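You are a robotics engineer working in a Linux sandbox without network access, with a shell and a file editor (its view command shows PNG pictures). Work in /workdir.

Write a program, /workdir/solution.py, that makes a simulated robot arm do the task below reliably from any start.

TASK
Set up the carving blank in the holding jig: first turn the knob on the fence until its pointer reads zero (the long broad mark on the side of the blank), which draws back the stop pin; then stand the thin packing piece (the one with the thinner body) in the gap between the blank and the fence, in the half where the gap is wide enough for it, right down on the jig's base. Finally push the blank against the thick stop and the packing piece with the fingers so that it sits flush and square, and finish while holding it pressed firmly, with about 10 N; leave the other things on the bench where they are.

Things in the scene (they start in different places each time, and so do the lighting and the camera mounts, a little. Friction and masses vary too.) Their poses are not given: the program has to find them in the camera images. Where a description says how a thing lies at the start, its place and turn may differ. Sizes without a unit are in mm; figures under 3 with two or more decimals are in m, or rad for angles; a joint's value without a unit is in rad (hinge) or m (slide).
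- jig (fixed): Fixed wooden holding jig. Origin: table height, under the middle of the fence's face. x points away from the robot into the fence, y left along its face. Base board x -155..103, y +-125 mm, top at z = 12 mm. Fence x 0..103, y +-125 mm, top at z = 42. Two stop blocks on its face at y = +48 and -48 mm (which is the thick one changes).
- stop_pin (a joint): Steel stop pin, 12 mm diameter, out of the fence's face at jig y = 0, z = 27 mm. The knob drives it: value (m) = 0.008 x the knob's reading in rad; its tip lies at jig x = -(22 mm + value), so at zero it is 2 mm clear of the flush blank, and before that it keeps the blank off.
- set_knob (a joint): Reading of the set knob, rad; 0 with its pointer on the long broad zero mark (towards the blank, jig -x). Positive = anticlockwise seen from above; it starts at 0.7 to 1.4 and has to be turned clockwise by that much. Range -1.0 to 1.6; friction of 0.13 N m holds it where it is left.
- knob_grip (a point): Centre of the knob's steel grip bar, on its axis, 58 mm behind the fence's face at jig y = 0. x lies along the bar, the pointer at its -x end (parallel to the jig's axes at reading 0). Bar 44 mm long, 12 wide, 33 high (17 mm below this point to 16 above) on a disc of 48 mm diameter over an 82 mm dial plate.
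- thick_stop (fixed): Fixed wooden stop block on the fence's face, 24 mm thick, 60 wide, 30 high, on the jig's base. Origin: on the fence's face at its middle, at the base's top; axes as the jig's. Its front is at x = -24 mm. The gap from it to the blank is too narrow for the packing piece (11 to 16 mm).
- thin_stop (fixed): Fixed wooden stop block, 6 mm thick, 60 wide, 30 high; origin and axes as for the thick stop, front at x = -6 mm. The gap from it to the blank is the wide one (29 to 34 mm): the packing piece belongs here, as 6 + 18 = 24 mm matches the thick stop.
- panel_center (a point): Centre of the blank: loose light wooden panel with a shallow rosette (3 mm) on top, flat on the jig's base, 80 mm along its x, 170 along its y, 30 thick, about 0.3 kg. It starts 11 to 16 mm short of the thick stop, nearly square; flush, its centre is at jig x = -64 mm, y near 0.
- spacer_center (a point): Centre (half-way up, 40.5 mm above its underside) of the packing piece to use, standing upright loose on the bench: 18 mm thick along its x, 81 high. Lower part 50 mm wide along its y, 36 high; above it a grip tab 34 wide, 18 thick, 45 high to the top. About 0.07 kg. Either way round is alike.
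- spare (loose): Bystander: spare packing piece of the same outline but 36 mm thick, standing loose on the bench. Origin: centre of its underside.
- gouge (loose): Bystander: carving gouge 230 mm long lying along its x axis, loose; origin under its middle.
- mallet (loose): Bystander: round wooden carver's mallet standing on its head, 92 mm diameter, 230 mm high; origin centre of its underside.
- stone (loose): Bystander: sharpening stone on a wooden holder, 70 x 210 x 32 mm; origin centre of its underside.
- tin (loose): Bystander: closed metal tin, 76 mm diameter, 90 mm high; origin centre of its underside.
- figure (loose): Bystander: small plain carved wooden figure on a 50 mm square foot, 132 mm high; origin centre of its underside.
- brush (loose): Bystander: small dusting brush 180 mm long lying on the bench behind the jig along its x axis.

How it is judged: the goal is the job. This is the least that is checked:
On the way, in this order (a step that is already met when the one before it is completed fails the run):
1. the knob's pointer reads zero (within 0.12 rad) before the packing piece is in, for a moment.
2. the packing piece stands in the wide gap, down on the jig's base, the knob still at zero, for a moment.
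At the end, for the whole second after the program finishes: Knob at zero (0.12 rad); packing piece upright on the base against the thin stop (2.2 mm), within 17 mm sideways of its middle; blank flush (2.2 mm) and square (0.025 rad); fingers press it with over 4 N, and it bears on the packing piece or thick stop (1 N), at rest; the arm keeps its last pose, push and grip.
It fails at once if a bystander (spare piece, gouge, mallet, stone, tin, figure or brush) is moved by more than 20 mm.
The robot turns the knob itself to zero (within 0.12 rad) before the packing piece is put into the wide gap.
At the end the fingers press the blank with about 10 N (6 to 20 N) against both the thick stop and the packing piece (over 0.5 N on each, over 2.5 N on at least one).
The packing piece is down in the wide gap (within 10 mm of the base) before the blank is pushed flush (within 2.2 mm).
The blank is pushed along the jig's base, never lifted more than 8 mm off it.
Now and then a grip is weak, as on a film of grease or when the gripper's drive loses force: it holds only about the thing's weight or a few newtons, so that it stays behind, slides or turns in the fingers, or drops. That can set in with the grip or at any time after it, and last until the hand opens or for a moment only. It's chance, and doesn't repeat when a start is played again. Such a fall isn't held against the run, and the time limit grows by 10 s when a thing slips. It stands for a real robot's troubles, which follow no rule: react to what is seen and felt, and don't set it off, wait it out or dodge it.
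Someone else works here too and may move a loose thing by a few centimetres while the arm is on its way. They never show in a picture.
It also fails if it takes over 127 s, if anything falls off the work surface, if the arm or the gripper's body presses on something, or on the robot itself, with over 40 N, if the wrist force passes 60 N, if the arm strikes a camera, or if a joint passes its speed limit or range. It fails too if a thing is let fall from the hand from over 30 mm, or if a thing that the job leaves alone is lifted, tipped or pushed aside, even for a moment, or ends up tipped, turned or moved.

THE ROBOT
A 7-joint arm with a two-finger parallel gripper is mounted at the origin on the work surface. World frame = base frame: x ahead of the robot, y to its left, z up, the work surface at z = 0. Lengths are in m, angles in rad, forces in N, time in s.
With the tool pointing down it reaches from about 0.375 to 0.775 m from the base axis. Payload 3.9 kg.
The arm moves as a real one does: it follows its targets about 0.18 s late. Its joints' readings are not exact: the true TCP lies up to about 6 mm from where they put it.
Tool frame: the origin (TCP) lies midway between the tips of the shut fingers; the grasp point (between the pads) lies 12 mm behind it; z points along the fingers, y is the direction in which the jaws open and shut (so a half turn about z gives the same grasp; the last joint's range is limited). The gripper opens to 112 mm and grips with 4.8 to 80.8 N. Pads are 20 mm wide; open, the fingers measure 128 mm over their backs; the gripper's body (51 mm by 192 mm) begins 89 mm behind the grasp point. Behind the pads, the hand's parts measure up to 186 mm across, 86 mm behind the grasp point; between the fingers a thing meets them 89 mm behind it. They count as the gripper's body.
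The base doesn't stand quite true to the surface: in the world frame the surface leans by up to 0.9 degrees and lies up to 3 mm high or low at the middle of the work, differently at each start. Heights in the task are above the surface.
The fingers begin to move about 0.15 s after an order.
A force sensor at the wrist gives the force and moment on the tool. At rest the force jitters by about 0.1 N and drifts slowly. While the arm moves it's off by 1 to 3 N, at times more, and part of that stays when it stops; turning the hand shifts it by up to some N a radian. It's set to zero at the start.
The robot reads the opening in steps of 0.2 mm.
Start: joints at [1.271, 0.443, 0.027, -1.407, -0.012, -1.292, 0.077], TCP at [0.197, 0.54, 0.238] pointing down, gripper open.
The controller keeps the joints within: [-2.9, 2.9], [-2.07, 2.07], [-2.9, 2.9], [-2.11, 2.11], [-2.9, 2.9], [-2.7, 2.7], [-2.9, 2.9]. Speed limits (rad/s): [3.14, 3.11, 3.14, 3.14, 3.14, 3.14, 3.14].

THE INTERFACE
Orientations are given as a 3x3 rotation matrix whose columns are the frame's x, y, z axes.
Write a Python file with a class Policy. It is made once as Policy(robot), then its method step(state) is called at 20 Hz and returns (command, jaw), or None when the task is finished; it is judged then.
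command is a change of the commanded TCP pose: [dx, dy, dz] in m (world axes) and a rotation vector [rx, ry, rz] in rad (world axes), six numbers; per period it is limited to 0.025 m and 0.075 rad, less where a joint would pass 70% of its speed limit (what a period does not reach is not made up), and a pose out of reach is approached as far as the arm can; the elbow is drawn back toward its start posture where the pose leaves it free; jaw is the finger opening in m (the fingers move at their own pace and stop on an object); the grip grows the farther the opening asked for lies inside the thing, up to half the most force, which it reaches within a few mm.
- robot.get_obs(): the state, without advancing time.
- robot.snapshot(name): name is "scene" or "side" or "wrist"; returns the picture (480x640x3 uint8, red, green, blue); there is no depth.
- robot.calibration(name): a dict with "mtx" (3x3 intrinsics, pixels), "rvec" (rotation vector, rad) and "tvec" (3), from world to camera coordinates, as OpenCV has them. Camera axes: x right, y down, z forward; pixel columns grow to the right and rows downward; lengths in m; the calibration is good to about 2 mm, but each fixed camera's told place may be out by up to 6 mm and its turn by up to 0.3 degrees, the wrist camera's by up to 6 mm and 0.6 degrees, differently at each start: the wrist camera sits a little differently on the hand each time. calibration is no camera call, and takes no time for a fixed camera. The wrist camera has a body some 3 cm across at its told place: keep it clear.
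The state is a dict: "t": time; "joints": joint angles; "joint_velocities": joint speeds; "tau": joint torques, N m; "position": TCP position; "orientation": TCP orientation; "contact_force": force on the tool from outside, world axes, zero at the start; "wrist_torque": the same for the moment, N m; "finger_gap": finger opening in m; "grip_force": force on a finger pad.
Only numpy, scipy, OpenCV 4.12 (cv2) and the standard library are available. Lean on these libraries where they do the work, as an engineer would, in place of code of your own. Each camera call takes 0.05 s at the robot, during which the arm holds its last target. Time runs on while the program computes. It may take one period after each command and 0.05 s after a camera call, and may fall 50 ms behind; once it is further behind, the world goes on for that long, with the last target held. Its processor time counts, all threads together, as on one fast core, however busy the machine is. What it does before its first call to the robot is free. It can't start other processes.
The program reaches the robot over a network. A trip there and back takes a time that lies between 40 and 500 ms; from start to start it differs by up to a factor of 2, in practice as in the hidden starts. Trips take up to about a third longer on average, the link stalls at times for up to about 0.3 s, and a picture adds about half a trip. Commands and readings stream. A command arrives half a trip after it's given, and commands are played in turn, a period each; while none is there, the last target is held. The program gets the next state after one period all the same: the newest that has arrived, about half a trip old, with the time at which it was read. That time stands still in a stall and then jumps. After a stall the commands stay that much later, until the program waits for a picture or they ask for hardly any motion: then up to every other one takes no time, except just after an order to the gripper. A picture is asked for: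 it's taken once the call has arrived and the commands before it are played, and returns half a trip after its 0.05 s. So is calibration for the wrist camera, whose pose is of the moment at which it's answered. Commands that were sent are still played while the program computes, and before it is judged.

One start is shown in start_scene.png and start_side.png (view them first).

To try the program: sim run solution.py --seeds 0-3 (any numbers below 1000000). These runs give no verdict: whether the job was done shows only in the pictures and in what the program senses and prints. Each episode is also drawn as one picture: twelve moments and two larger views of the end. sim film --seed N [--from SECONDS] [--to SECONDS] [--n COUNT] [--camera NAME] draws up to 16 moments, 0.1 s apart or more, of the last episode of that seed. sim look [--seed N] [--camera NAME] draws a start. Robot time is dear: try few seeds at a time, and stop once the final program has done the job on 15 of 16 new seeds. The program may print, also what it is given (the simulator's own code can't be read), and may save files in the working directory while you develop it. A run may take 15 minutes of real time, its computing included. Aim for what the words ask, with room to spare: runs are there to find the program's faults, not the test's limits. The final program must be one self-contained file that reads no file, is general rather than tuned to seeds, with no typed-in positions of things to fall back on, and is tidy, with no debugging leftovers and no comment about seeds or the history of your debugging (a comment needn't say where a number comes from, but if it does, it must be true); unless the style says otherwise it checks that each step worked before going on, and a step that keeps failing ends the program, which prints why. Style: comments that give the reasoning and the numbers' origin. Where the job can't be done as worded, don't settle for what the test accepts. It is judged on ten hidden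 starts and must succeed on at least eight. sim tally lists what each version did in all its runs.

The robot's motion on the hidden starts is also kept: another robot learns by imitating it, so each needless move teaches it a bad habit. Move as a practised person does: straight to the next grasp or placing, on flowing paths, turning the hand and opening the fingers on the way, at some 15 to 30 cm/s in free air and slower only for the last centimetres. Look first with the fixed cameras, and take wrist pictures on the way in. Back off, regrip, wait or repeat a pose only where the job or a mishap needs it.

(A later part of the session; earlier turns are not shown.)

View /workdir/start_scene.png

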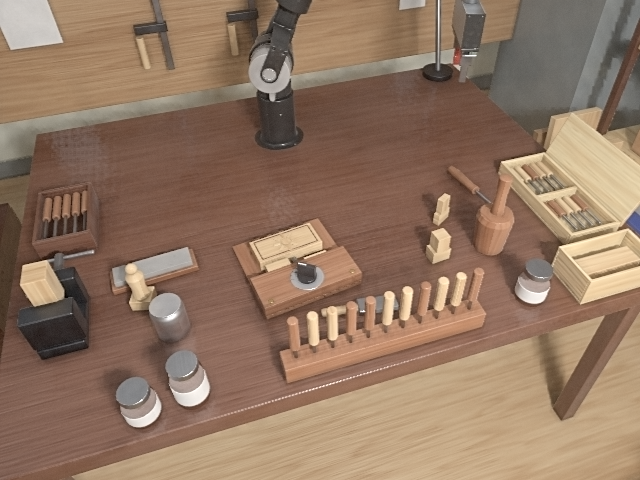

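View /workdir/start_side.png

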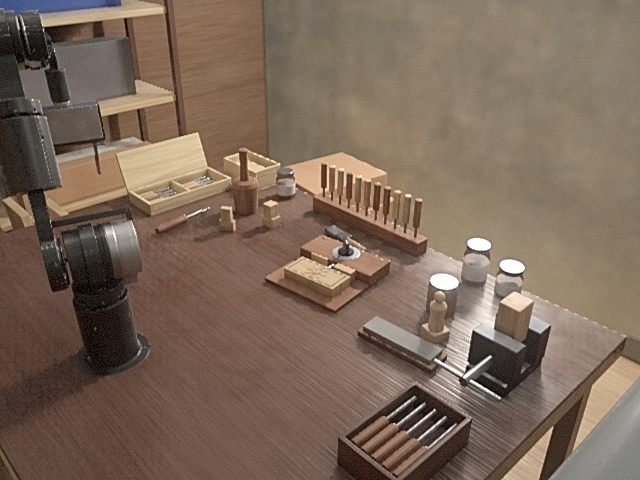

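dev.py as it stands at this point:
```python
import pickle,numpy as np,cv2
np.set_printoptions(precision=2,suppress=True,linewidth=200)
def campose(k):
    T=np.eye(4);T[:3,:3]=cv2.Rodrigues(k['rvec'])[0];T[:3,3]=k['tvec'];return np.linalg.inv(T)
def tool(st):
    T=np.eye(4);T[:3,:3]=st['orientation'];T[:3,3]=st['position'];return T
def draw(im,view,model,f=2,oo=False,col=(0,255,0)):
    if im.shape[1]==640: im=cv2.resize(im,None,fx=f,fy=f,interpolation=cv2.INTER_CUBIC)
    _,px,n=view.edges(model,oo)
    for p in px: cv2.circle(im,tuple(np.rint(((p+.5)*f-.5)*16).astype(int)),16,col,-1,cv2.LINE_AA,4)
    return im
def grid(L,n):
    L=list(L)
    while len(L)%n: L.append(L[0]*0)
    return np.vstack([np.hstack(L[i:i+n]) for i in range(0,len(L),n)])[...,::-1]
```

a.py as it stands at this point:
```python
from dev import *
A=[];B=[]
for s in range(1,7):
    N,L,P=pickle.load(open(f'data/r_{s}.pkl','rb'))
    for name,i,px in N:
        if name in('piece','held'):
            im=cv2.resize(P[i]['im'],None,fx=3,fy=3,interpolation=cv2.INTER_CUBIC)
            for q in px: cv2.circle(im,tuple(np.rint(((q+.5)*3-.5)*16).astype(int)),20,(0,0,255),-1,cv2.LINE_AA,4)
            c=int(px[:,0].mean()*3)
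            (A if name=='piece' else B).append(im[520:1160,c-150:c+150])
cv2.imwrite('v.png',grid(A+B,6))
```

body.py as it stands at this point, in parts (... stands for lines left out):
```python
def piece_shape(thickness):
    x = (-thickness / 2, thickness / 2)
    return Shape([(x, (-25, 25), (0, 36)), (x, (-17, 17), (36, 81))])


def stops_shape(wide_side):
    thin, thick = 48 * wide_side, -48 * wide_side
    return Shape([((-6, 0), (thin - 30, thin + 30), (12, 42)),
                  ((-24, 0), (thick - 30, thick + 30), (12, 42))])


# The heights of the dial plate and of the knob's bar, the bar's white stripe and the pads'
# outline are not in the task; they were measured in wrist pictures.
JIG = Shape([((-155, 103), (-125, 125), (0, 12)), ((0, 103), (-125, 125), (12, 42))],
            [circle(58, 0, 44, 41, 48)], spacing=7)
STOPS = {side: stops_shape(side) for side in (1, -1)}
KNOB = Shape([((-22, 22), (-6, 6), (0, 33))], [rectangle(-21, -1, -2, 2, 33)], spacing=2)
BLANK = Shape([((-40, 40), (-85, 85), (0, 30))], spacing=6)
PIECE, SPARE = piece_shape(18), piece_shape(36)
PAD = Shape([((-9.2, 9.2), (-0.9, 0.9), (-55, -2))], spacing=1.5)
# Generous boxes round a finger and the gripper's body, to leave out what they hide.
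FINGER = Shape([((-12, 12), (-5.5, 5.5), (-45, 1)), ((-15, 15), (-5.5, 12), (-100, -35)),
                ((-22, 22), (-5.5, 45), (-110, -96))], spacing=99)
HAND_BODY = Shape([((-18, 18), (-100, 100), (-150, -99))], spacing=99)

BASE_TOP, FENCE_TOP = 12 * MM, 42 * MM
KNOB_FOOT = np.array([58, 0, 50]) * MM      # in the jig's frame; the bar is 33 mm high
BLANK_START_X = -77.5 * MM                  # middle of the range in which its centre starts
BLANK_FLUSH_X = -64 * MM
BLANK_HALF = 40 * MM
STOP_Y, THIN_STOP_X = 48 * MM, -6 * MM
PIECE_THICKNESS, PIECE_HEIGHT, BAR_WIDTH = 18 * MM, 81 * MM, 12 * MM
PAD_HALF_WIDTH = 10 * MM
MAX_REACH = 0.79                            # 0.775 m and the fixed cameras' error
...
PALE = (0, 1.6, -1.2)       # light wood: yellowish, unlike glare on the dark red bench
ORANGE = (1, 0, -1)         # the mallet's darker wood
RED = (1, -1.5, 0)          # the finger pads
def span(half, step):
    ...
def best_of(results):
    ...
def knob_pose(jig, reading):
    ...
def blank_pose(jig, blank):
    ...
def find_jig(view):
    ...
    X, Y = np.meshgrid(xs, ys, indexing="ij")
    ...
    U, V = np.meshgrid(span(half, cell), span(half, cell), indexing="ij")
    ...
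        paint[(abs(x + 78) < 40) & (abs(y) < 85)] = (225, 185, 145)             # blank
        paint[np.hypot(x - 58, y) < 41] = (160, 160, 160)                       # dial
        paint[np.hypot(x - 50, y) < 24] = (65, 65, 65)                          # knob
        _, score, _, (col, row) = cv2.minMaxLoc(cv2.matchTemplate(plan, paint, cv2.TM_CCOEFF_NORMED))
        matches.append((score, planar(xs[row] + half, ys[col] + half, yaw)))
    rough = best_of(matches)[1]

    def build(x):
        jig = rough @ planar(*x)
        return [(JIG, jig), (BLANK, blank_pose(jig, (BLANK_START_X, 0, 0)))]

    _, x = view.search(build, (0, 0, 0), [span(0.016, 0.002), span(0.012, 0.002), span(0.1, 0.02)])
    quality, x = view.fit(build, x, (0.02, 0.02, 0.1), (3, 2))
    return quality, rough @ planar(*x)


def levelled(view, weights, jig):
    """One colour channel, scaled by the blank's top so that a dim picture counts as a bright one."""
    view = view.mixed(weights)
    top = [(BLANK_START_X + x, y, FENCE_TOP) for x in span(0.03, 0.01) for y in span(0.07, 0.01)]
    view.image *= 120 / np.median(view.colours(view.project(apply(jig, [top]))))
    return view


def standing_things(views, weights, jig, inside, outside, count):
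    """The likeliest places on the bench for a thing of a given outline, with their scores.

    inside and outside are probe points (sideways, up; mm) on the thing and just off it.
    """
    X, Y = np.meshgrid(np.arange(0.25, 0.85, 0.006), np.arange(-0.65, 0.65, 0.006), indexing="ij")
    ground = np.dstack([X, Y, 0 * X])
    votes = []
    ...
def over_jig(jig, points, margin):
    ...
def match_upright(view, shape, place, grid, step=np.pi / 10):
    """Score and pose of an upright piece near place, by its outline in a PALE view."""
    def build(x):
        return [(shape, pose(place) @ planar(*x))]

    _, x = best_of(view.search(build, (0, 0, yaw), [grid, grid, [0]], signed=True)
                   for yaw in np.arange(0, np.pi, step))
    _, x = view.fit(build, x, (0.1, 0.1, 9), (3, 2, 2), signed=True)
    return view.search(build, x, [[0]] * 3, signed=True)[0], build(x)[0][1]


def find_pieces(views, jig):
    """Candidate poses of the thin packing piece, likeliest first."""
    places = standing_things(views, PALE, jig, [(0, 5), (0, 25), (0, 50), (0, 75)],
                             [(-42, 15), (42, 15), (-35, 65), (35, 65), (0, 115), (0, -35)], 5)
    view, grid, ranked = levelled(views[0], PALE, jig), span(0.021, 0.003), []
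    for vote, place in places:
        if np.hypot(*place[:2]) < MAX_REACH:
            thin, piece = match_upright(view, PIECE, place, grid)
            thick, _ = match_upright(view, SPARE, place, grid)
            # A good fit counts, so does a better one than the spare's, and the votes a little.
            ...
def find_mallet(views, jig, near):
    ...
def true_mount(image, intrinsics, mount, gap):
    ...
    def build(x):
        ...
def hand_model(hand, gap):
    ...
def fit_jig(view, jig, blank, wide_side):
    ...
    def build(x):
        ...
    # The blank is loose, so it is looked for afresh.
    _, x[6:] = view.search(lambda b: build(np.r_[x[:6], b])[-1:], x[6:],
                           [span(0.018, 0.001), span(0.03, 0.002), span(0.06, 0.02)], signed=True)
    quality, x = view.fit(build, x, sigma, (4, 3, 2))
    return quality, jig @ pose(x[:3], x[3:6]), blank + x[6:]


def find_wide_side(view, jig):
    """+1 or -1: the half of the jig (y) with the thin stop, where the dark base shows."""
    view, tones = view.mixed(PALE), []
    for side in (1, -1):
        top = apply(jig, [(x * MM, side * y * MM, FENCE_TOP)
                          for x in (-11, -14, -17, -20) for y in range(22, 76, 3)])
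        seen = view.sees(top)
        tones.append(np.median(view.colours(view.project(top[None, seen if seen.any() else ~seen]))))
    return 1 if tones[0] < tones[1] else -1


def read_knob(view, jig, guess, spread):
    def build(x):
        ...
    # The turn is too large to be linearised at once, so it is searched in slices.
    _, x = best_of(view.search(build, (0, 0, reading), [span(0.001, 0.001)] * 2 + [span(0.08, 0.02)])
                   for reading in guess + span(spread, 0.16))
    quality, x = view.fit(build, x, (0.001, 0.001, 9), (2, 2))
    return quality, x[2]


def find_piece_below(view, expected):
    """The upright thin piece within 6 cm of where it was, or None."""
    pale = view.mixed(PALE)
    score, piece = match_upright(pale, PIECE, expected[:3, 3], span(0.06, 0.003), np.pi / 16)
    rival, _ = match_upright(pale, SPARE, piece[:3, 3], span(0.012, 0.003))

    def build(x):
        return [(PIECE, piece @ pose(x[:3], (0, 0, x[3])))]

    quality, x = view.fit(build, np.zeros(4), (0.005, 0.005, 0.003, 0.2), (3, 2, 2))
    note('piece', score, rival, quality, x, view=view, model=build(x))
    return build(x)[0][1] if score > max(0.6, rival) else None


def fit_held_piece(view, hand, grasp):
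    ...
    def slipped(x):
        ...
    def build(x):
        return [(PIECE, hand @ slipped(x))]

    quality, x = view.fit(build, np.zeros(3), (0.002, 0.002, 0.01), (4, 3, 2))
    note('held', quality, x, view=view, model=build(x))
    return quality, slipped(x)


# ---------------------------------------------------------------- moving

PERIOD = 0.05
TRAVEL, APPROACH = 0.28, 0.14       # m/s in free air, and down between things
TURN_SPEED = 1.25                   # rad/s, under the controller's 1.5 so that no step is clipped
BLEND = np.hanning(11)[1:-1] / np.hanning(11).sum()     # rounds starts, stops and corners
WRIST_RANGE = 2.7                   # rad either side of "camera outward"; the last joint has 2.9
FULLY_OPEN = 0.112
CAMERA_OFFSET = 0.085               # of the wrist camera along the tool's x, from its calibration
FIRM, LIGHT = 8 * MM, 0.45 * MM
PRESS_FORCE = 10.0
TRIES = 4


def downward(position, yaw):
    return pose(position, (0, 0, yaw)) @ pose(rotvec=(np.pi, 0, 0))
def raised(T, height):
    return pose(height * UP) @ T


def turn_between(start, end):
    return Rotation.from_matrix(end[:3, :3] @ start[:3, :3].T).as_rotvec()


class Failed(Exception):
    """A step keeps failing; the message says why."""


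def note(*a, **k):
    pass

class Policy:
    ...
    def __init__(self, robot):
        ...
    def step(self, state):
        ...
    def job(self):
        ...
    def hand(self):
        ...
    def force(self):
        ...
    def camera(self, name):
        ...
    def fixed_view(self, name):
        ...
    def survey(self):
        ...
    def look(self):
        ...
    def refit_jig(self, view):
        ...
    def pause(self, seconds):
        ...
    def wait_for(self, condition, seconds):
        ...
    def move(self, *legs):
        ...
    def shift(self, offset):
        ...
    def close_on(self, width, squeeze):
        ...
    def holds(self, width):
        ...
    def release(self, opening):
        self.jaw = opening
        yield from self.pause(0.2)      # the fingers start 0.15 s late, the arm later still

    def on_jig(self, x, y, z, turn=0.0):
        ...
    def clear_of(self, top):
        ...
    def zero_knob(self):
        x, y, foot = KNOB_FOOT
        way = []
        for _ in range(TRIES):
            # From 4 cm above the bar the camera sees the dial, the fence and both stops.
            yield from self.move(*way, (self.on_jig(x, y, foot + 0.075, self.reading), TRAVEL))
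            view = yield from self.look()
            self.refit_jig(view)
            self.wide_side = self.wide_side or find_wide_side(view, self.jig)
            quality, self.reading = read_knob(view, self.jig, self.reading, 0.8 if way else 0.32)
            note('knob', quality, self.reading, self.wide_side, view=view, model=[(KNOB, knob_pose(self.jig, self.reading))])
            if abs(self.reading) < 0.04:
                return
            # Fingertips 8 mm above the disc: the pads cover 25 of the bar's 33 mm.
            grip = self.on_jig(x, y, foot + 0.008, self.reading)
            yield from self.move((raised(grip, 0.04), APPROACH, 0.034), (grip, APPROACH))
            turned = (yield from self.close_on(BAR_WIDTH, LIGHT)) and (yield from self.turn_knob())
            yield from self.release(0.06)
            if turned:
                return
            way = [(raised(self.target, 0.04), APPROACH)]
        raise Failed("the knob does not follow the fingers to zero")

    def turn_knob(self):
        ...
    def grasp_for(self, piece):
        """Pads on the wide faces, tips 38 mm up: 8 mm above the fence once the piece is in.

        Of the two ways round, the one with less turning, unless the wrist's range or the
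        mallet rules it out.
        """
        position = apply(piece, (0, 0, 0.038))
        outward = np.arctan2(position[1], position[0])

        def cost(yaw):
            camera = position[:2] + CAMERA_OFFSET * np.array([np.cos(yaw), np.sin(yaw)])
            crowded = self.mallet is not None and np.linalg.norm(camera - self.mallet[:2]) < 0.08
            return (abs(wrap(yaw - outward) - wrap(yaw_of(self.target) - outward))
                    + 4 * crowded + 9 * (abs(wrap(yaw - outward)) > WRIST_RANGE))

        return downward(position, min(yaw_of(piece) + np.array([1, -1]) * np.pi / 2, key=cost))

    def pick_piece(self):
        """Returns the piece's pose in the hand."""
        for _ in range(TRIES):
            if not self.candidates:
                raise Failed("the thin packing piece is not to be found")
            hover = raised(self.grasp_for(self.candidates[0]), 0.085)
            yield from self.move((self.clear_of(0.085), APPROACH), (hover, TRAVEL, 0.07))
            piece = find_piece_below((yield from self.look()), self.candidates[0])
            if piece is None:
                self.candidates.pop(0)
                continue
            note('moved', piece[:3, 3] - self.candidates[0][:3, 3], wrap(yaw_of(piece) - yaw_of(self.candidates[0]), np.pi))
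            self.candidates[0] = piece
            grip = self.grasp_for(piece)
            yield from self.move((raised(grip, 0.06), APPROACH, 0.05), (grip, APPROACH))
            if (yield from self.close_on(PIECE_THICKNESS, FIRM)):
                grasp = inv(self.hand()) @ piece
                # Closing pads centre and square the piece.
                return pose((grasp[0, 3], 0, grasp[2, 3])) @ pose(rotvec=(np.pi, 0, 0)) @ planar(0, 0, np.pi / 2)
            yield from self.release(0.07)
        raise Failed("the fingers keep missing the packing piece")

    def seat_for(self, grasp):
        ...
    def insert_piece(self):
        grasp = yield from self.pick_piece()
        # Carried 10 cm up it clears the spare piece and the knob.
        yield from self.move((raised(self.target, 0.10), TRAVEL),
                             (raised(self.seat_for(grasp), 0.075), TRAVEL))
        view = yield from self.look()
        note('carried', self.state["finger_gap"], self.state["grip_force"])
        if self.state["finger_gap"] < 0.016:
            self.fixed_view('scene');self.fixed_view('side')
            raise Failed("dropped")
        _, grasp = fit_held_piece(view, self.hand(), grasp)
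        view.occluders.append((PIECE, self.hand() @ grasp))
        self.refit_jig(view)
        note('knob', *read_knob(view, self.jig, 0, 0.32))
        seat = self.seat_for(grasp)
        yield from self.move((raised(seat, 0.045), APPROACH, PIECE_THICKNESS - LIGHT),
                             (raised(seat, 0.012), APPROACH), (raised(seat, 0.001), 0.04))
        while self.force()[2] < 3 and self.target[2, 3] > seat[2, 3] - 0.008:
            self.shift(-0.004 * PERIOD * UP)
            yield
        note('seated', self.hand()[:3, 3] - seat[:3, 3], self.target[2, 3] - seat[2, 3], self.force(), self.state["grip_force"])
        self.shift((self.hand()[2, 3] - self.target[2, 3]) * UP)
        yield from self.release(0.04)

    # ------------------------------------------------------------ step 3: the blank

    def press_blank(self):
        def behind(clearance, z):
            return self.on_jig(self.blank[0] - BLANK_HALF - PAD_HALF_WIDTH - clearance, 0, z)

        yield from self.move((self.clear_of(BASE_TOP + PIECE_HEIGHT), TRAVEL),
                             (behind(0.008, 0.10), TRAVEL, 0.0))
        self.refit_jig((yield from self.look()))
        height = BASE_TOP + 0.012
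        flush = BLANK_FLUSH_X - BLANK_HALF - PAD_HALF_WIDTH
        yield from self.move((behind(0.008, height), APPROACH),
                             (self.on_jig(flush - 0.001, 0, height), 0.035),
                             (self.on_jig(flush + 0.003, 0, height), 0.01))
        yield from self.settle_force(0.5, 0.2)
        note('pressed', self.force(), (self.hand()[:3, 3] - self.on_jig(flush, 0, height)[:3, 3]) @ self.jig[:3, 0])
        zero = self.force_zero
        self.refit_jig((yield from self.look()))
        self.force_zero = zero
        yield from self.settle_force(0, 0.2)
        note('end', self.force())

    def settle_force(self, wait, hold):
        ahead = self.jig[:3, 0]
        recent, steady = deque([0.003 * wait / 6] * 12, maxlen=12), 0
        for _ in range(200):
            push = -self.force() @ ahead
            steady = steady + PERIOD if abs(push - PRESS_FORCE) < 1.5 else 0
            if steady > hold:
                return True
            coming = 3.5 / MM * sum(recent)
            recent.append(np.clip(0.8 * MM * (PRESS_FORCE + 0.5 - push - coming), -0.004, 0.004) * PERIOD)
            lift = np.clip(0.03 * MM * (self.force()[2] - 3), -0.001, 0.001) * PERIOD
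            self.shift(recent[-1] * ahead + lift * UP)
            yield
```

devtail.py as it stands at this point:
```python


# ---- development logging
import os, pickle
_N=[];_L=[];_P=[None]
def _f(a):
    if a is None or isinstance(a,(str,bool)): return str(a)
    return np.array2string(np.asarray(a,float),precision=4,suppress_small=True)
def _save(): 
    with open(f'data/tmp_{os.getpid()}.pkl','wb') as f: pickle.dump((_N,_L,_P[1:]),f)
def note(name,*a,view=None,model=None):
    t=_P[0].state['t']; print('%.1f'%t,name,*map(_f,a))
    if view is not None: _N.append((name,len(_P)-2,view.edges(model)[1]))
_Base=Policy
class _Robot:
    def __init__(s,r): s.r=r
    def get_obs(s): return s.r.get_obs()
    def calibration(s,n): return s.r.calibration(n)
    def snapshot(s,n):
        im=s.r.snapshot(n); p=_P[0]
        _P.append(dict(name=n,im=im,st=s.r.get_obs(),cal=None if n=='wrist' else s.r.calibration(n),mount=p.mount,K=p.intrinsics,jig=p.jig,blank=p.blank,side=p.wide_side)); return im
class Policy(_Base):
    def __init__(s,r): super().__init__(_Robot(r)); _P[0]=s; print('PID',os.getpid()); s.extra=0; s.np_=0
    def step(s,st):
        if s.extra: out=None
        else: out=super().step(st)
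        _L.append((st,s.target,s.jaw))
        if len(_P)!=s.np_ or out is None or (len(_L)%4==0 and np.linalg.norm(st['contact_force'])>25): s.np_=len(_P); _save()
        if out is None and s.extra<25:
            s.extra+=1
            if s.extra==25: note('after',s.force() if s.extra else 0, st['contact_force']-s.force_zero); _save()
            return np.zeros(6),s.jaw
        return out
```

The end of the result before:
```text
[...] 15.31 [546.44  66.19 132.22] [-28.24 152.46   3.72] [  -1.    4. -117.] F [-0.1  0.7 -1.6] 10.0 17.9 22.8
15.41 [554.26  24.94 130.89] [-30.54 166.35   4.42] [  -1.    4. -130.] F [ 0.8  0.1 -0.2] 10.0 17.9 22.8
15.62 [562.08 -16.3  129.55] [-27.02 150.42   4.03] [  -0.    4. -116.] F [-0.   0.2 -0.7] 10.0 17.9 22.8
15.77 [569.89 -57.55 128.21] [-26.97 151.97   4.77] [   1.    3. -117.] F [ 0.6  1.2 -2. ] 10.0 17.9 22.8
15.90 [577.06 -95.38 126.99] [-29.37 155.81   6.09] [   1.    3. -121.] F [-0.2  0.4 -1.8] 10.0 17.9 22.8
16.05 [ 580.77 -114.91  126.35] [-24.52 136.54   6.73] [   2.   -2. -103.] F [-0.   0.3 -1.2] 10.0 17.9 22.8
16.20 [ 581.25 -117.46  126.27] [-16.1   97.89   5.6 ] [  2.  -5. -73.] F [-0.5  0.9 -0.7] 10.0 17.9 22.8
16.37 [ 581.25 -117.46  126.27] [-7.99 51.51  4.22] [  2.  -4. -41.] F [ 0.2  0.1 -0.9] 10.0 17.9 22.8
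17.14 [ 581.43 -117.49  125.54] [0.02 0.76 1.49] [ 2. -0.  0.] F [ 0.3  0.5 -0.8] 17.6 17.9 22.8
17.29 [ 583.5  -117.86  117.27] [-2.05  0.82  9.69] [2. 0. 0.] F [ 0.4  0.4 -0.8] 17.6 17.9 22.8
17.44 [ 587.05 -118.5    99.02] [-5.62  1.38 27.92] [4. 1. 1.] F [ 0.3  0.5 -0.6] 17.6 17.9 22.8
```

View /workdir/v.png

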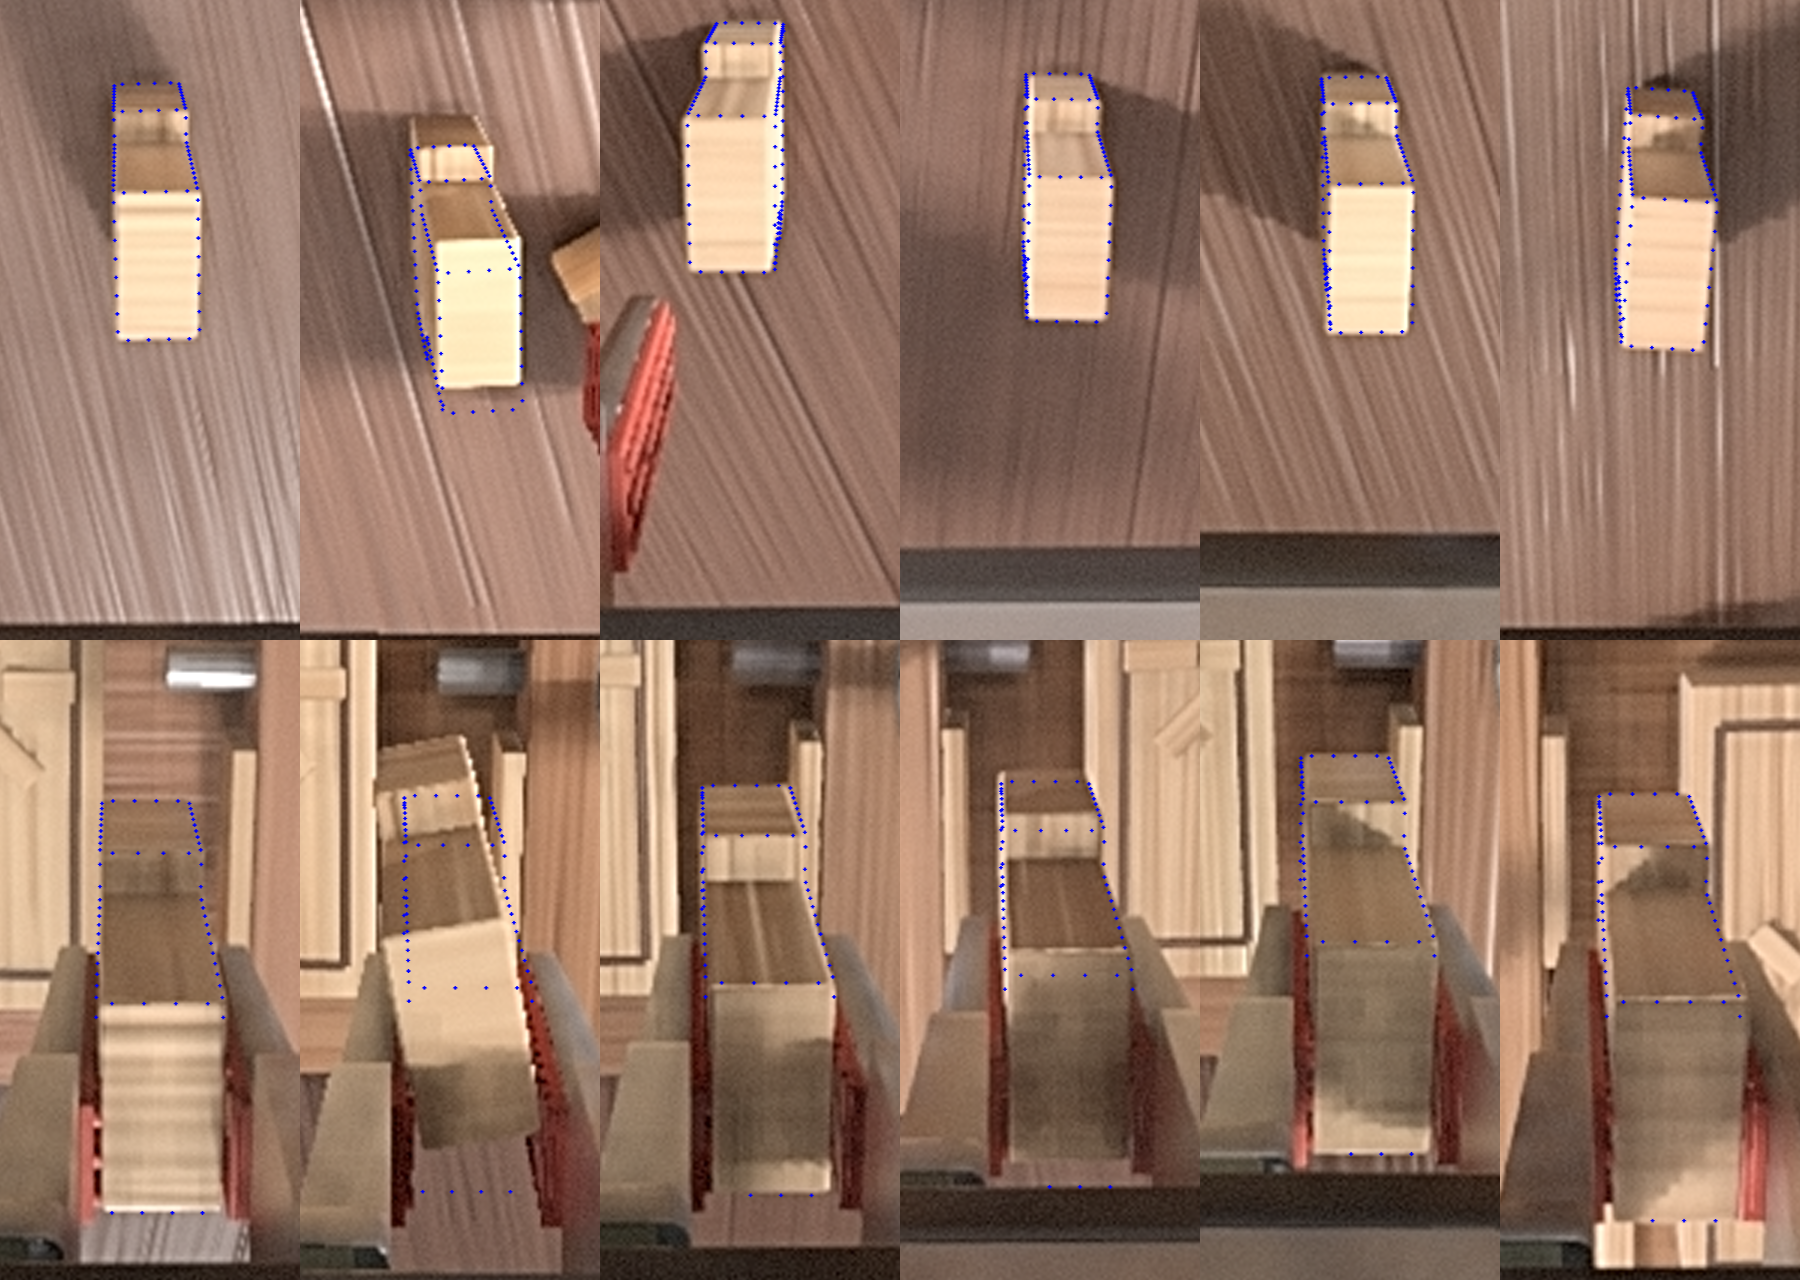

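```bash
cd /workdir; sim film --seed 5 --from 14.6 --to 19.1 --n 16 --camera wrist; python3 - <<'E'
import cv2,glob,numpy as np
im=cv2.imread(sorted(glob.glob('/workdir/pics/part_*_5.png'))[-1]);print(im.shape)
T=[cv2.resize(im[r*225+90:r*225+190,c*300+125:c*300+200],None,fx=3.3,fy=3.3,interpolation=cv2.INTER_CUBIC) for r in range(4) for c in range(4)]
cv2.imwrite('/workdir/v.png',np.vstack([np.hstack(T[:8]),np.hstack(T[8:])]))
E
```

View /workdir/v.png

```text
picture: /workdir/pics/part_2_5.png
(900, 1200, 3)
```

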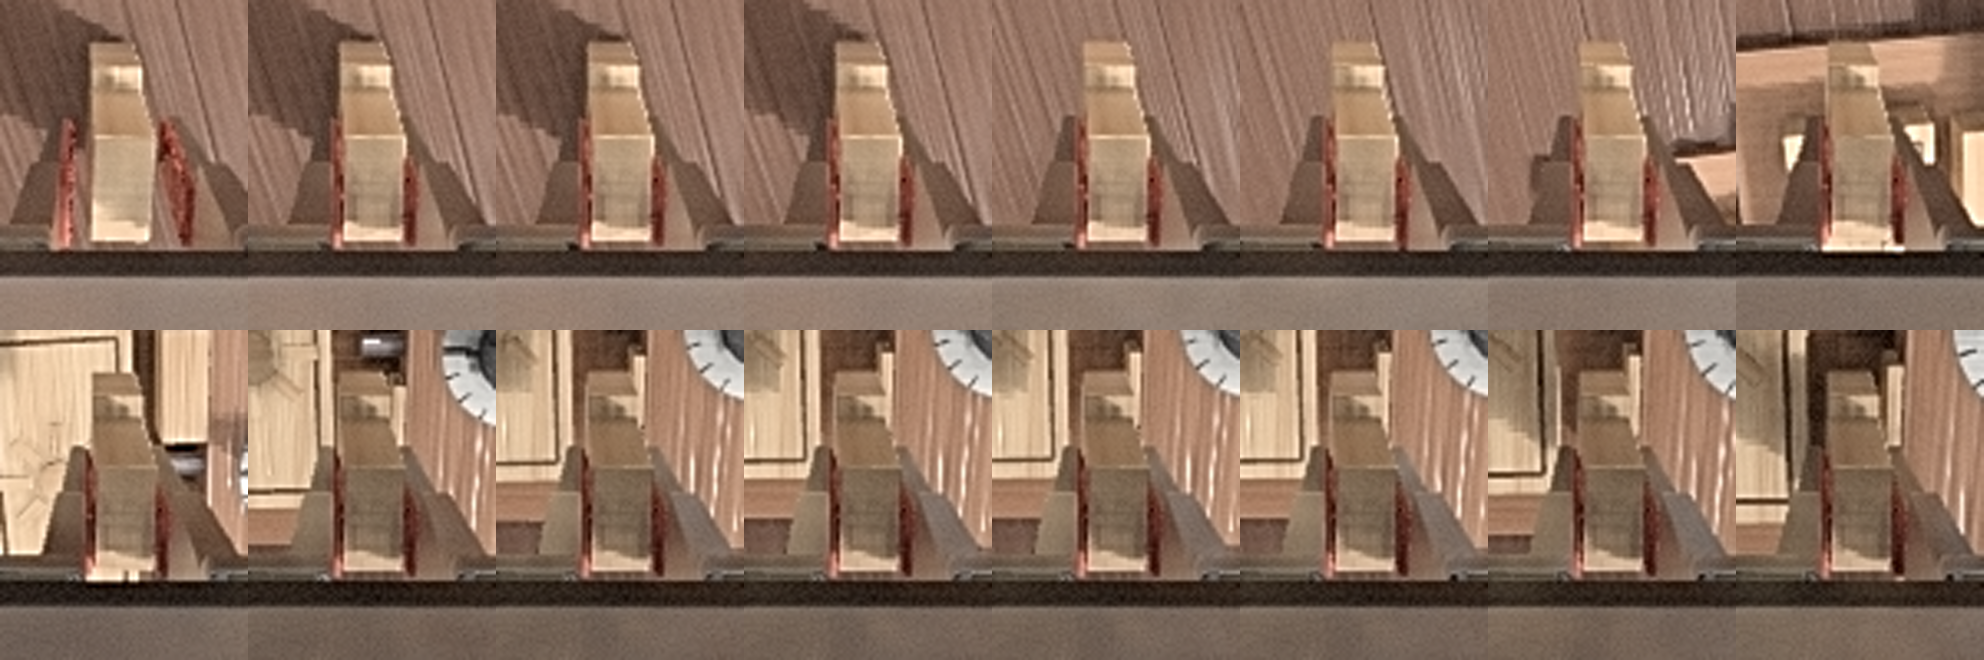

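```bash
cd /workdir; cat vis.py body.py > lib.py; cat > a.py <<'E'
from dev import *; from lib import *
err={1:2.6,3:7.3,4:6.1,5:12.8,6:.1}
for s in (1,3,4,5,6):
    N,L,P=pickle.load(open(f'data/r_{s}.pkl','rb'))
    i=[n[1] for n in N if n[0]=='piece'][0];p=P[i];T=tool(p['st'])
    v=View(p['im'],p['K'],T@p['mount'],hand_model(T,p['st']['finger_gap']))
    t=p['st']['t']
    print(s,'jigz %.1f'%(p['jig'][2,3]*1e3),'pic t',t,[('%.2f'%l[0]['t'],((l[0]['position']-T[:3,3])*1000).round().tolist()) for l in L if t-.9<l[0]['t']<t][-3:])
    ex=pose((T[0,3],T[1,3],p['jig'][2,3]));pc=find_piece_below(v,ex)
    print('  est z %.1f, true ~%.1f'%(pc[2,3]*1e3,pc[2,3]*1e3-err[s]))
    ray=pc[:3,3]+(0,0,.05)-v.eye;ray/=ray[2]
    for name,vv in(('raw',v),('lin',View(255*(p['im']/255.)**2.2,v.intrinsics,v.camera_pose,v.occluders))):
      o=[]
      for dz in range(-16,9,4):
        P0=pose(ray*dz*MM)@pc
        b=lambda x:[(PIECE,P0@planar(*x))]
        q,x=vv.fit(b,np.zeros(3),(.01,.01,.2),(3,2,2));sc,_=vv.search(b,x,[[0]]*3)
        q2,x2=vv.fit(lambda x:[(PIECE,P0@pose(x[:3],(0,0,x[3])))],np.zeros(4),(.05,.05,.05,.2),(3,2,2,2))
        o.append('%d:%.2f/%.3f>%.1f'%(dz,q,sc,dz+x2[2]*1e3))
      print('  ',name,*o)
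E
python3 a.py
```

```text
1 jigz 0.5 pic t 12.0833 [('11.49', [19.0, -40.0, -2.0]), ('11.53', [15.0, -33.0, -2.0]), ('11.57', [11.0, -25.0, -2.0])]
  est z 2.2, true ~-0.4
   raw -16:0.54/0.650>1.1 -12:0.55/0.687>1.1 -8:0.64/0.763>1.2 -4:0.84/0.796>1.2 0:0.91/0.816>1.2 4:0.89/0.832>1.2 8:0.84/0.802>1.2
   lin -16:0.58/0.684>0.5 -12:0.57/0.700>0.5 -8:0.70/0.763>0.5 -4:0.87/0.809>0.5 0:0.89/0.815>0.6 4:0.86/0.822>0.6 8:0.83/0.806>0.6
3 jigz -1.7 pic t 12.5917 [('11.98', [27.0, -42.0, -1.0]), ('12.03', [21.0, -33.0, -0.0]), ('12.07', [16.0, -24.0, 0.0])]
  est z 1.8, true ~-5.5
   raw -16:0.55/0.817>9.6 -12:0.61/0.818>9.7 -8:0.61/0.886>9.7 -4:0.68/0.915>10.0 0:0.73/0.930>9.7 4:0.76/0.937>9.7 8:0.82/0.912>9.7
   lin -16:0.58/0.839>8.8 -12:0.69/0.845>8.8 -8:0.63/0.912>8.8 -4:0.70/0.936>8.8 0:0.76/0.944>8.9 4:0.79/0.949>8.9 8:0.81/0.922>8.9
4 jigz 3.9 pic t 12.4083 [('11.78', [19.0, -54.0, 2.0]), ('11.82', [15.0, -42.0, 3.0]), ('11.89', [11.0, -28.0, 3.0])]
  est z 4.0, true ~-2.1
   raw -16:0.57/0.937>0.1 -12:0.72/0.973>0.1 -8:0.82/0.985>0.1 -4:0.89/0.986>0.1 0:0.92/0.984>0.1 4:0.88/0.983>0.1 8:0.87/0.938>0.1
   lin -16:0.67/0.960>-1.5 -12:0.77/0.991>-1.5 -8:0.88/0.994>-1.5 -4:0.90/0.994>-1.5 0:0.92/0.993>-1.4 4:0.88/0.989>-1.4 8:0.87/0.942>-1.4
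5 jigz -0.1 pic t 12.8 [('11.97', [47.0, -76.0, -3.0]), ('12.05', [35.0, -56.0, -2.0]), ('12.10', [29.0, -44.0, -1.0])]
  est z 5.0, true ~-7.8
   raw -16:0.65/0.890>3.0 -12:0.68/0.910>3.1 -8:0.76/0.911>3.1 -4:0.73/0.957>3.1 0:0.80/0.980>3.1 4:0.80/0.983>3.1 8:0.78/0.958>3.1
   lin -16:0.70/0.906>2.1 -12:0.72/0.907>2.1 -8:0.78/0.912>2.1 -4:0.75/0.964>2.1 0:0.78/0.973>2.1 4:0.83/0.970>2.1 8:0.78/0.958>2.1
6 jigz 2.3 pic t 14.5667 []
  est z 0.9, true ~0.8
   raw -16:0.83/0.901>-1.1 -12:0.86/0.906>-1.1 -8:0.89/0.906>-1.1 -4:0.89/0.920>-1.1 0:0.88/0.908>-1.1 4:0.77/0.863>-1.1 8:0.69/0.896>-1.1
   lin -16:0.87/0.905>-2.0 -12:0.90/0.907>-2.0 -8:0.88/0.905>-2.0 -4:0.88/0.906>-2.0 0:0.85/0.879>-2.0 4:0.75/0.842>-2.0 8:0.76/0.897>-2.0
```

```bash
cd /workdir; cat > a.py <<'E'
from dev import *; from lib import *
# measure inlay, dial height, bar height
for s in (1,4,6):
    N,L,P=pickle.load(open(f'data/r_{s}.pkl','rb'))
    p=P[-2];T=tool(p['st']);v=View(p['im'],p['K'],T@p['mount'],hand_model(T,p['st']['finger_gap']))
    q,J,b=fit_jig(v,p['jig'],p['blank'],p['side']);B=blank_pose(J,b)
    for ax,r in((0,np.arange(26,40,.5)),(1,np.arange(71,85,.5))):
        pr=0
        for sg in(1,-1):
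            pts=np.array([[(sg*u,w,30) if ax==0 else (w/2.5,sg*u,30) for u in r] for w in(-60,-50,-40,40,50,60)])*MM
            pr=pr+v.colours(v.project(apply(B,pts))).mean((0,2))/2
        w=np.maximum(pr.max()*.8-pr,0);print(s,ax,(w*r).sum()/w.sum(),r[pr<(pr.min()+np.median(pr))/2])
    p=P[2];T=tool(p['st']);v=View(p['im'],p['K'],T@P[3]['mount'],hand_model(T,p['st']['finger_gap']))
    J=P[3]['jig'];q,k=read_knob(v,J,1.05,.4)
    print(v.fit(lambda x:[(KNOB,knob_pose(J,k)@pose(x))],np.zeros(3),(.01,)*3)[1]*1000, v.fit(lambda x:[(Shape([],[circle(58,0,44,41,48)]),J@pose(x))],np.zeros(3),(.01,)*3)[1]*1000)
E
python3 a.py
```

```text
1 0 33.220708868164095 [32.  32.5 33.  33.5 34.  34.5]
1 1 75.4734941862498 [74.5 75.  75.5 76.  76.5]
[-1.72 -0.35 -3.19] [ 0.13 -0.19 -0.87]
4 0 33.34098108750494 [32.5 33.  33.5 34.  34.5]
4 1 75.352031333823 [74.  74.5 75.  75.5 76.  76.5]
[-1.05 -0.03 -2.12] [ 0.    0.05 -0.37]
6 0 33.13053972309596 [32.  32.5 33.  33.5 34. ]
6 1 75.30873642111207 [74.  74.5 75.  75.5 76.  76.5]
[-2.19 -0.39 -2.81] [-0.01 -0.39 -1.27]
```

```bash
cd /workdir; python3 - <<'E'
s=open('body.py').read()
def rep(a,b):
    global s
    assert a in s,a
    s=s.replace(a,b)
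def between(a,b,new):
    global s
    i=s.index(a);j=s.index(b,i) if b else len(s);s=s[:i]+new+s[j:]
rep("circle(58, 0, 44,","circle(58, 0, 43,")
rep("[58, 0, 50]","[58, 0, 47]")
rep("foot + 0.075","foot + 0.078")
rep("BLANK = Shape([((-40, 40), (-85, 85), (0, 30))], spacing=6)","""BLANK = Shape([((-40, 40), (-85, 85), (0, 30))], spacing=6)
INLAY = Shape([], [rectangle(-x, x, -y, y, 30.3) for x, y in ((31.7, 73.9), (34.7, 76.9))], spacing=12)""")
rep("""    return Shape([(x, (-25, 25), (0, 36)), (x, (-17, 17), (36, 81))])""","""    creases = [[(x[0], y, 36), (x[1], y, 36)] for y in (-17, 17)]
    return Shape([(x, (-25, 25), (0, 36)), (x, (-17, 17), (36, 81))], creases)""")
between("    def build(x):\n        moved = jig","def find_wide_side",'''    def build(x):
        moved = jig @ pose(x[:3], x[3:6])
        return ([(shape, moved) for shape in [JIG] + stops]
                + [(shape, blank_pose(moved, blank + x[6:])) for shape in (BLANK, INLAY)])

    # Before the first wrist picture, the scene camera's and the arm's errors add up to 2 cm or so.
    grid = span(0.009, 0.0015) if wide_side else span(0.03, 0.002)
    x = np.zeros(9)
    _, x[:3] = view.search(lambda shift: build(np.r_[shift, x[3:]])[:-2], x[:3],
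                           [grid, grid, span(0.005 if wide_side else 0.01, 0.005)])
    sigma = (0.02, 0.02, 0.02, 0.02, 0.02, 0.1, 0.02, 0.02, 0.1)
    _, x[:6] = view.fit(lambda fixed: build(np.r_[fixed, x[6:]])[:-2], x[:6], sigma[:6], (6, 4))
    # The blank is loose, so it is looked for afresh.
    _, x[6:] = view.search(lambda loose: build(np.r_[x[:6], loose])[-2:], x[6:],
                           [span(0.02, 0.001), span(0.024, 0.002), span(0.06, 0.02)])
    quality, x = view.fit(build, x, sigma, (3, 2, 2))
    return quality, jig @ pose(x[:3], x[3:6]), blank + x[6:]


''')
between("def find_piece_below","# ---------------------------------------------------------------- moving",'''def refine_upright(view, piece, reach):
    """Fit all the edges of an upright piece that stands within reach of a pose."""
    def build(x):
        return [(PIECE, piece @ pose(x[:3], (0, 0, x[3])))]

    grid = span(reach, 0.001)
    _, x = best_of(view.search(build, (0, 0, 0, turn), [grid, grid, [0], [0]]) for turn in span(0.24, 0.08))
    # So small a thing says little about its distance: it is held to the bench's height.
    quality, x = view.fit(build, x, (0.05, 0.05, 0.0015, 9), (3, 2, 2))
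    return quality, build(x)[0][1]


def find_piece_below(view, expected):
    """The upright thin piece within 6 cm of where it was, or None."""
    pale = view.mixed(PALE)
    _, piece = match_upright(pale, PIECE, expected[:3, 3], span(0.06, 0.003), np.pi / 16)
    quality, piece = refine_upright(view, piece, 0.014)
    score, _ = pale.search(lambda x: [(PIECE, piece)], [0], [[0]], signed=True)
    rival, _ = match_upright(pale, SPARE, piece[:3, 3], span(0.012, 0.003))
    note('piece', score, rival, quality, view=view, model=[(PIECE, piece)])
    return piece if quality > 0.5 and score > rival else None


def fit_held_piece(view, hand, grasp):
    """The piece's pose in the hand. Between flat pads it can only slide along them and turn."""
    pivot = pose((0, 0, -0.02))

    def slipped(x):
        return pivot @ pose((x[0], 0, x[1]), (0, x[2], 0)) @ inv(pivot) @ grasp

    def build(x):
        return [(PIECE, hand @ slipped(x))]

    def refine(x, sigma):
        _, x = view.fit(build, x, sigma, (3, 2, 2))
        return view.search(build, x, [[0]] * 3)[0], x

    _, x = view.search(build, (0, 0, 0), [span(0.004, 0.0005), span(0.004, 0.001), [0]])
    stayed = refine(x, (0.004, 0.002, 0.01))
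    _, x = best_of(view.search(build, (0, slide, turn), [span(0.012, 0.001), span(0.005, 0.001), span(0.05, 0.025)])
                   for slide in (0, 0.01, 0.02, 0.03) for turn in span(0.5, 0.125))
    moved = refine(x, (0.05, 0.05, 1))
    note('held', *stayed, *moved, view=view, model=build(stayed[1]))
    return slipped(moved[1] if moved[0] > stayed[0] + 0.08 else stayed[1])


''')
rep("_, grasp = fit_held_piece","grasp = fit_held_piece")
rep("FIRM, LIGHT = 8 * MM, 0.45 * MM","FIRM, MODERATE, LIGHT = 8 * MM, 0.35 * MM, 0.25 * MM")
rep("BAR_WIDTH, LIGHT","BAR_WIDTH, MODERATE")
rep("self.pause(0.2)      # the fingers start 0.15 s late, the arm later still","self.pause(0.4)      # the fingers start 0.15 s late and need about 0.2 s")
rep("(0, 0, 0.038)","(0, 0, 0.044)")
rep("0.085)\n            yield","0.08)\n            yield")
rep("(hover, TRAVEL, 0.07)","(hover, TRAVEL, 0.06)")
rep("yield from self.move((raised(grip, 0.06), APPROACH, 0.05), (grip, APPROACH))","yield from self.move((raised(grip, 0.062), APPROACH, 0.034), (grip, 0.10))")
rep("""(raised(seat, 0.001), 0.04))
        while self.force()[2] < 3 and self.target[2, 3] > seat[2, 3] - 0.008:
            self.shift(-0.004 * PERIOD * UP)""","""(raised(seat, 0.003), 0.04))
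        while self.force()[2] < 3 and self.target[2, 3] > seat[2, 3] - 0.009:
            self.shift(-0.007 * PERIOD * UP)""")
rep("""        self.shift((self.hand()[2, 3] - self.target[2, 3]) * UP)
        yield from self.release(0.04)""","""        self.shift((self.hand()[2, 3] - self.target[2, 3]) * UP)
        yield from self.release(0.046)""")
rep("""        yield from self.move((self.clear_of(BASE_TOP + PIECE_HEIGHT), TRAVEL),
                             (behind(0.008, 0.10), TRAVEL, 0.0))
        self.refit_jig((yield from self.look()))
""","""        clear, hover = self.clear_of(BASE_TOP + PIECE_HEIGHT), behind(0.008, 0.10)
        yield from self.move((raised(self.target, 0.01), 0.06), (clear, 0.2),
                             (between(clear, hover, 0.4), TRAVEL), (hover, TRAVEL, 0.0))
        view = yield from self.look()
        self.refit_jig(view)
        q, piece = refine_upright(view, self.jig @ pose((-0.021, self.wide_side * STOP_Y, BASE_TOP)), 0.012)
        note('ingap', q, (inv(self.jig) @ piece)[:3, 3], yaw_of(inv(self.jig) @ piece), view=view, model=[(PIECE, piece)])
""")
rep("class Failed","""def between(start, end, share):
    position = start[:3, 3] + share * (end[:3, 3] - start[:3, 3])
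    return pose(position, share * turn_between(start, end)) @ pose(rotvec=turn_between(np.eye(4), start))


class Failed""")
rep("(self.on_jig(flush + 0.003, 0, height), 0.01))","(self.on_jig(flush + 0.003, 0, height + 0.0007), 0.01))")
rep("self.settle_force(0.5, 0.2)","self.settle_force(0.5, 0.3)")
between("    def settle_force",None,'''    def settle_force(self, wait, hold):
        ahead = self.jig[:3, 0]
        recent, steady = deque([0.003 * wait / 6] * 12, maxlen=12), 0
        for _ in range(200):
            push = -self.force() @ ahead - 0.35 * (self.force()[2] - 2)
            steady = steady + PERIOD if abs(push - PRESS_FORCE) < 1.0 else 0
            if steady > hold:
                return True
            coming = 2.5 / MM * sum(recent)
            recent.append(np.clip(1.0 * MM * (PRESS_FORCE - push - coming), -0.004, 0.004) * PERIOD)
            self.shift(recent[-1] * (ahead + 0.35 * UP))
            yield
''')
open('body.py','w').write(s)
E
sed -i "s/note('after',s.force() if s.extra else 0, st/note('after',st/" devtail.py
cat vis.py body.py > lib.py; cat > a.py <<'E'
from dev import *; import lib,time; from lib import *
lib.note=lambda n,*a,**k: print('  ',n,*[np.round(np.array(x,float),4) for x in a])
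np.set_printoptions(precision=4)
for s in range(1,7):
    N,L,P=pickle.load(open(f'data/r_{s}.pkl','rb'));print(s)
    def V(i): p=P[i];T=tool(p['st']);return View(p['im'],p['K'],T@P[3]['mount'],hand_model(T,p['st']['finger_gap'])),T
    for i in (2,4,5,6):
        t=time.process_time();q,J,b=fit_jig(V(i)[0],P[i]['jig'],P[i]['blank'],P[i]['side']);print('   jig %.2f'%q,b,round(time.process_time()-t,2))
    v,T=V(3);t=time.process_time();find_piece_below(v,pose((T[0,3],T[1,3],P[3]['jig'][2,3])));t1=time.process_time()
    v,T=V(4);fit_held_piece(v,T,pose((0,0,.038))@pose(rotvec=(np.pi,0,0))@planar(0,0,np.pi/2));print(t1-t,time.process_time()-t1)
E
OMP_NUM_THREADS=1 python3 a.py
```

```text
1
   jig 0.92 [-0.0774 -0.0022 -0.0095] 0.33
   jig 0.88 [-0.0775 -0.0019 -0.0101] 0.13
   jig 0.82 [-0.0774 -0.0018 -0.0107] 0.07
   jig 0.69 [-0.064  -0.0027 -0.0014] 0.09
   piece 0.7427 0.4066 0.8095
   held 0.6955 [0.001  0.0005 0.0022] 0.7972 [ 0.0116  0.031  -0.432 ]
0.113386671 0.09184998299999991
2
   jig 0.92 [-0.0787 -0.001  -0.0018] 0.07
   jig 0.86 [-0.0783 -0.0009 -0.0039] 0.11
   jig 0.86 [-0.0785 -0.0007 -0.0044] 0.06
   jig 0.68 [-0.0645 -0.0015 -0.0024] 0.07
   piece 0.7029 0.4099 0.6949
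   held 0.4692 [-0.003  -0.0014  0.0067] 0.6216 [ 0.0131  0.0249 -0.2396]
0.11864564700000013 0.12693840599999984
3
   jig 0.90 [-0.0781 -0.0007  0.0103] 0.07
   jig 0.85 [-0.0777 -0.0009  0.0118] 0.07
   jig 0.85 [-0.0777 -0.0009  0.0123] 0.06
   jig 0.75 [-0.0641 -0.002   0.0004] 0.06
   piece 0.9627 0.5025 0.7288
   held 0.7749 [0.0016 0.0012 0.0013] 0.7275 [ 0.0002  0.0217 -0.2961]
0.11875069600000021 0.1324475220000001
4
   jig 0.89 [-0.078  -0.0009  0.03  ] 0.06
   jig 0.87 [-0.0778 -0.0008  0.026 ] 0.07
   jig 0.84 [-0.0777 -0.0008  0.0245] 0.06
   jig 0.72 [-0.0642 -0.0016  0.0013] 0.06
   piece 0.9655 0.4734 0.9153
   held 0.8818 [ 0.0029  0.0016 -0.0062] 0.8527 [ 0.0046  0.0122 -0.2577]
0.11506263599999977 0.14511880600000016
5
   jig 0.94 [-0.0783 -0.0008  0.0195] 0.11
   jig 0.82 [-0.0781 -0.0007  0.0204] 0.08
   jig 0.81 [-0.0784 -0.0006  0.0184] 0.06
   jig 0.76 [-0.0639 -0.0017  0.0017] 0.07
   piece 0.8973 0.4822 0.7119
   held 0.7016 [ 0.0033 -0.0014  0.0081] 0.7198 [0.0023 0.0003 0.0247]
0.10877258500000009 0.12378095099999964
6
   jig 0.93 [-0.0774 -0.0059  0.0145] 0.09
   jig 0.77 [-0.077  -0.0056  0.0134] 0.07
   jig 0.83 [-0.0835 -0.0044 -0.0305] 0.06
   jig 0.70 [-0.0642 -0.0038  0.002 ] 0.07
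   piece 0.9057 0.4654 0.7373
   held 0.711 [ 0.0019 -0.0019  0.0026] 0.7899 [ 0.011   0.016  -0.2794]
0.10736150099999975 0.11940564899999995
```

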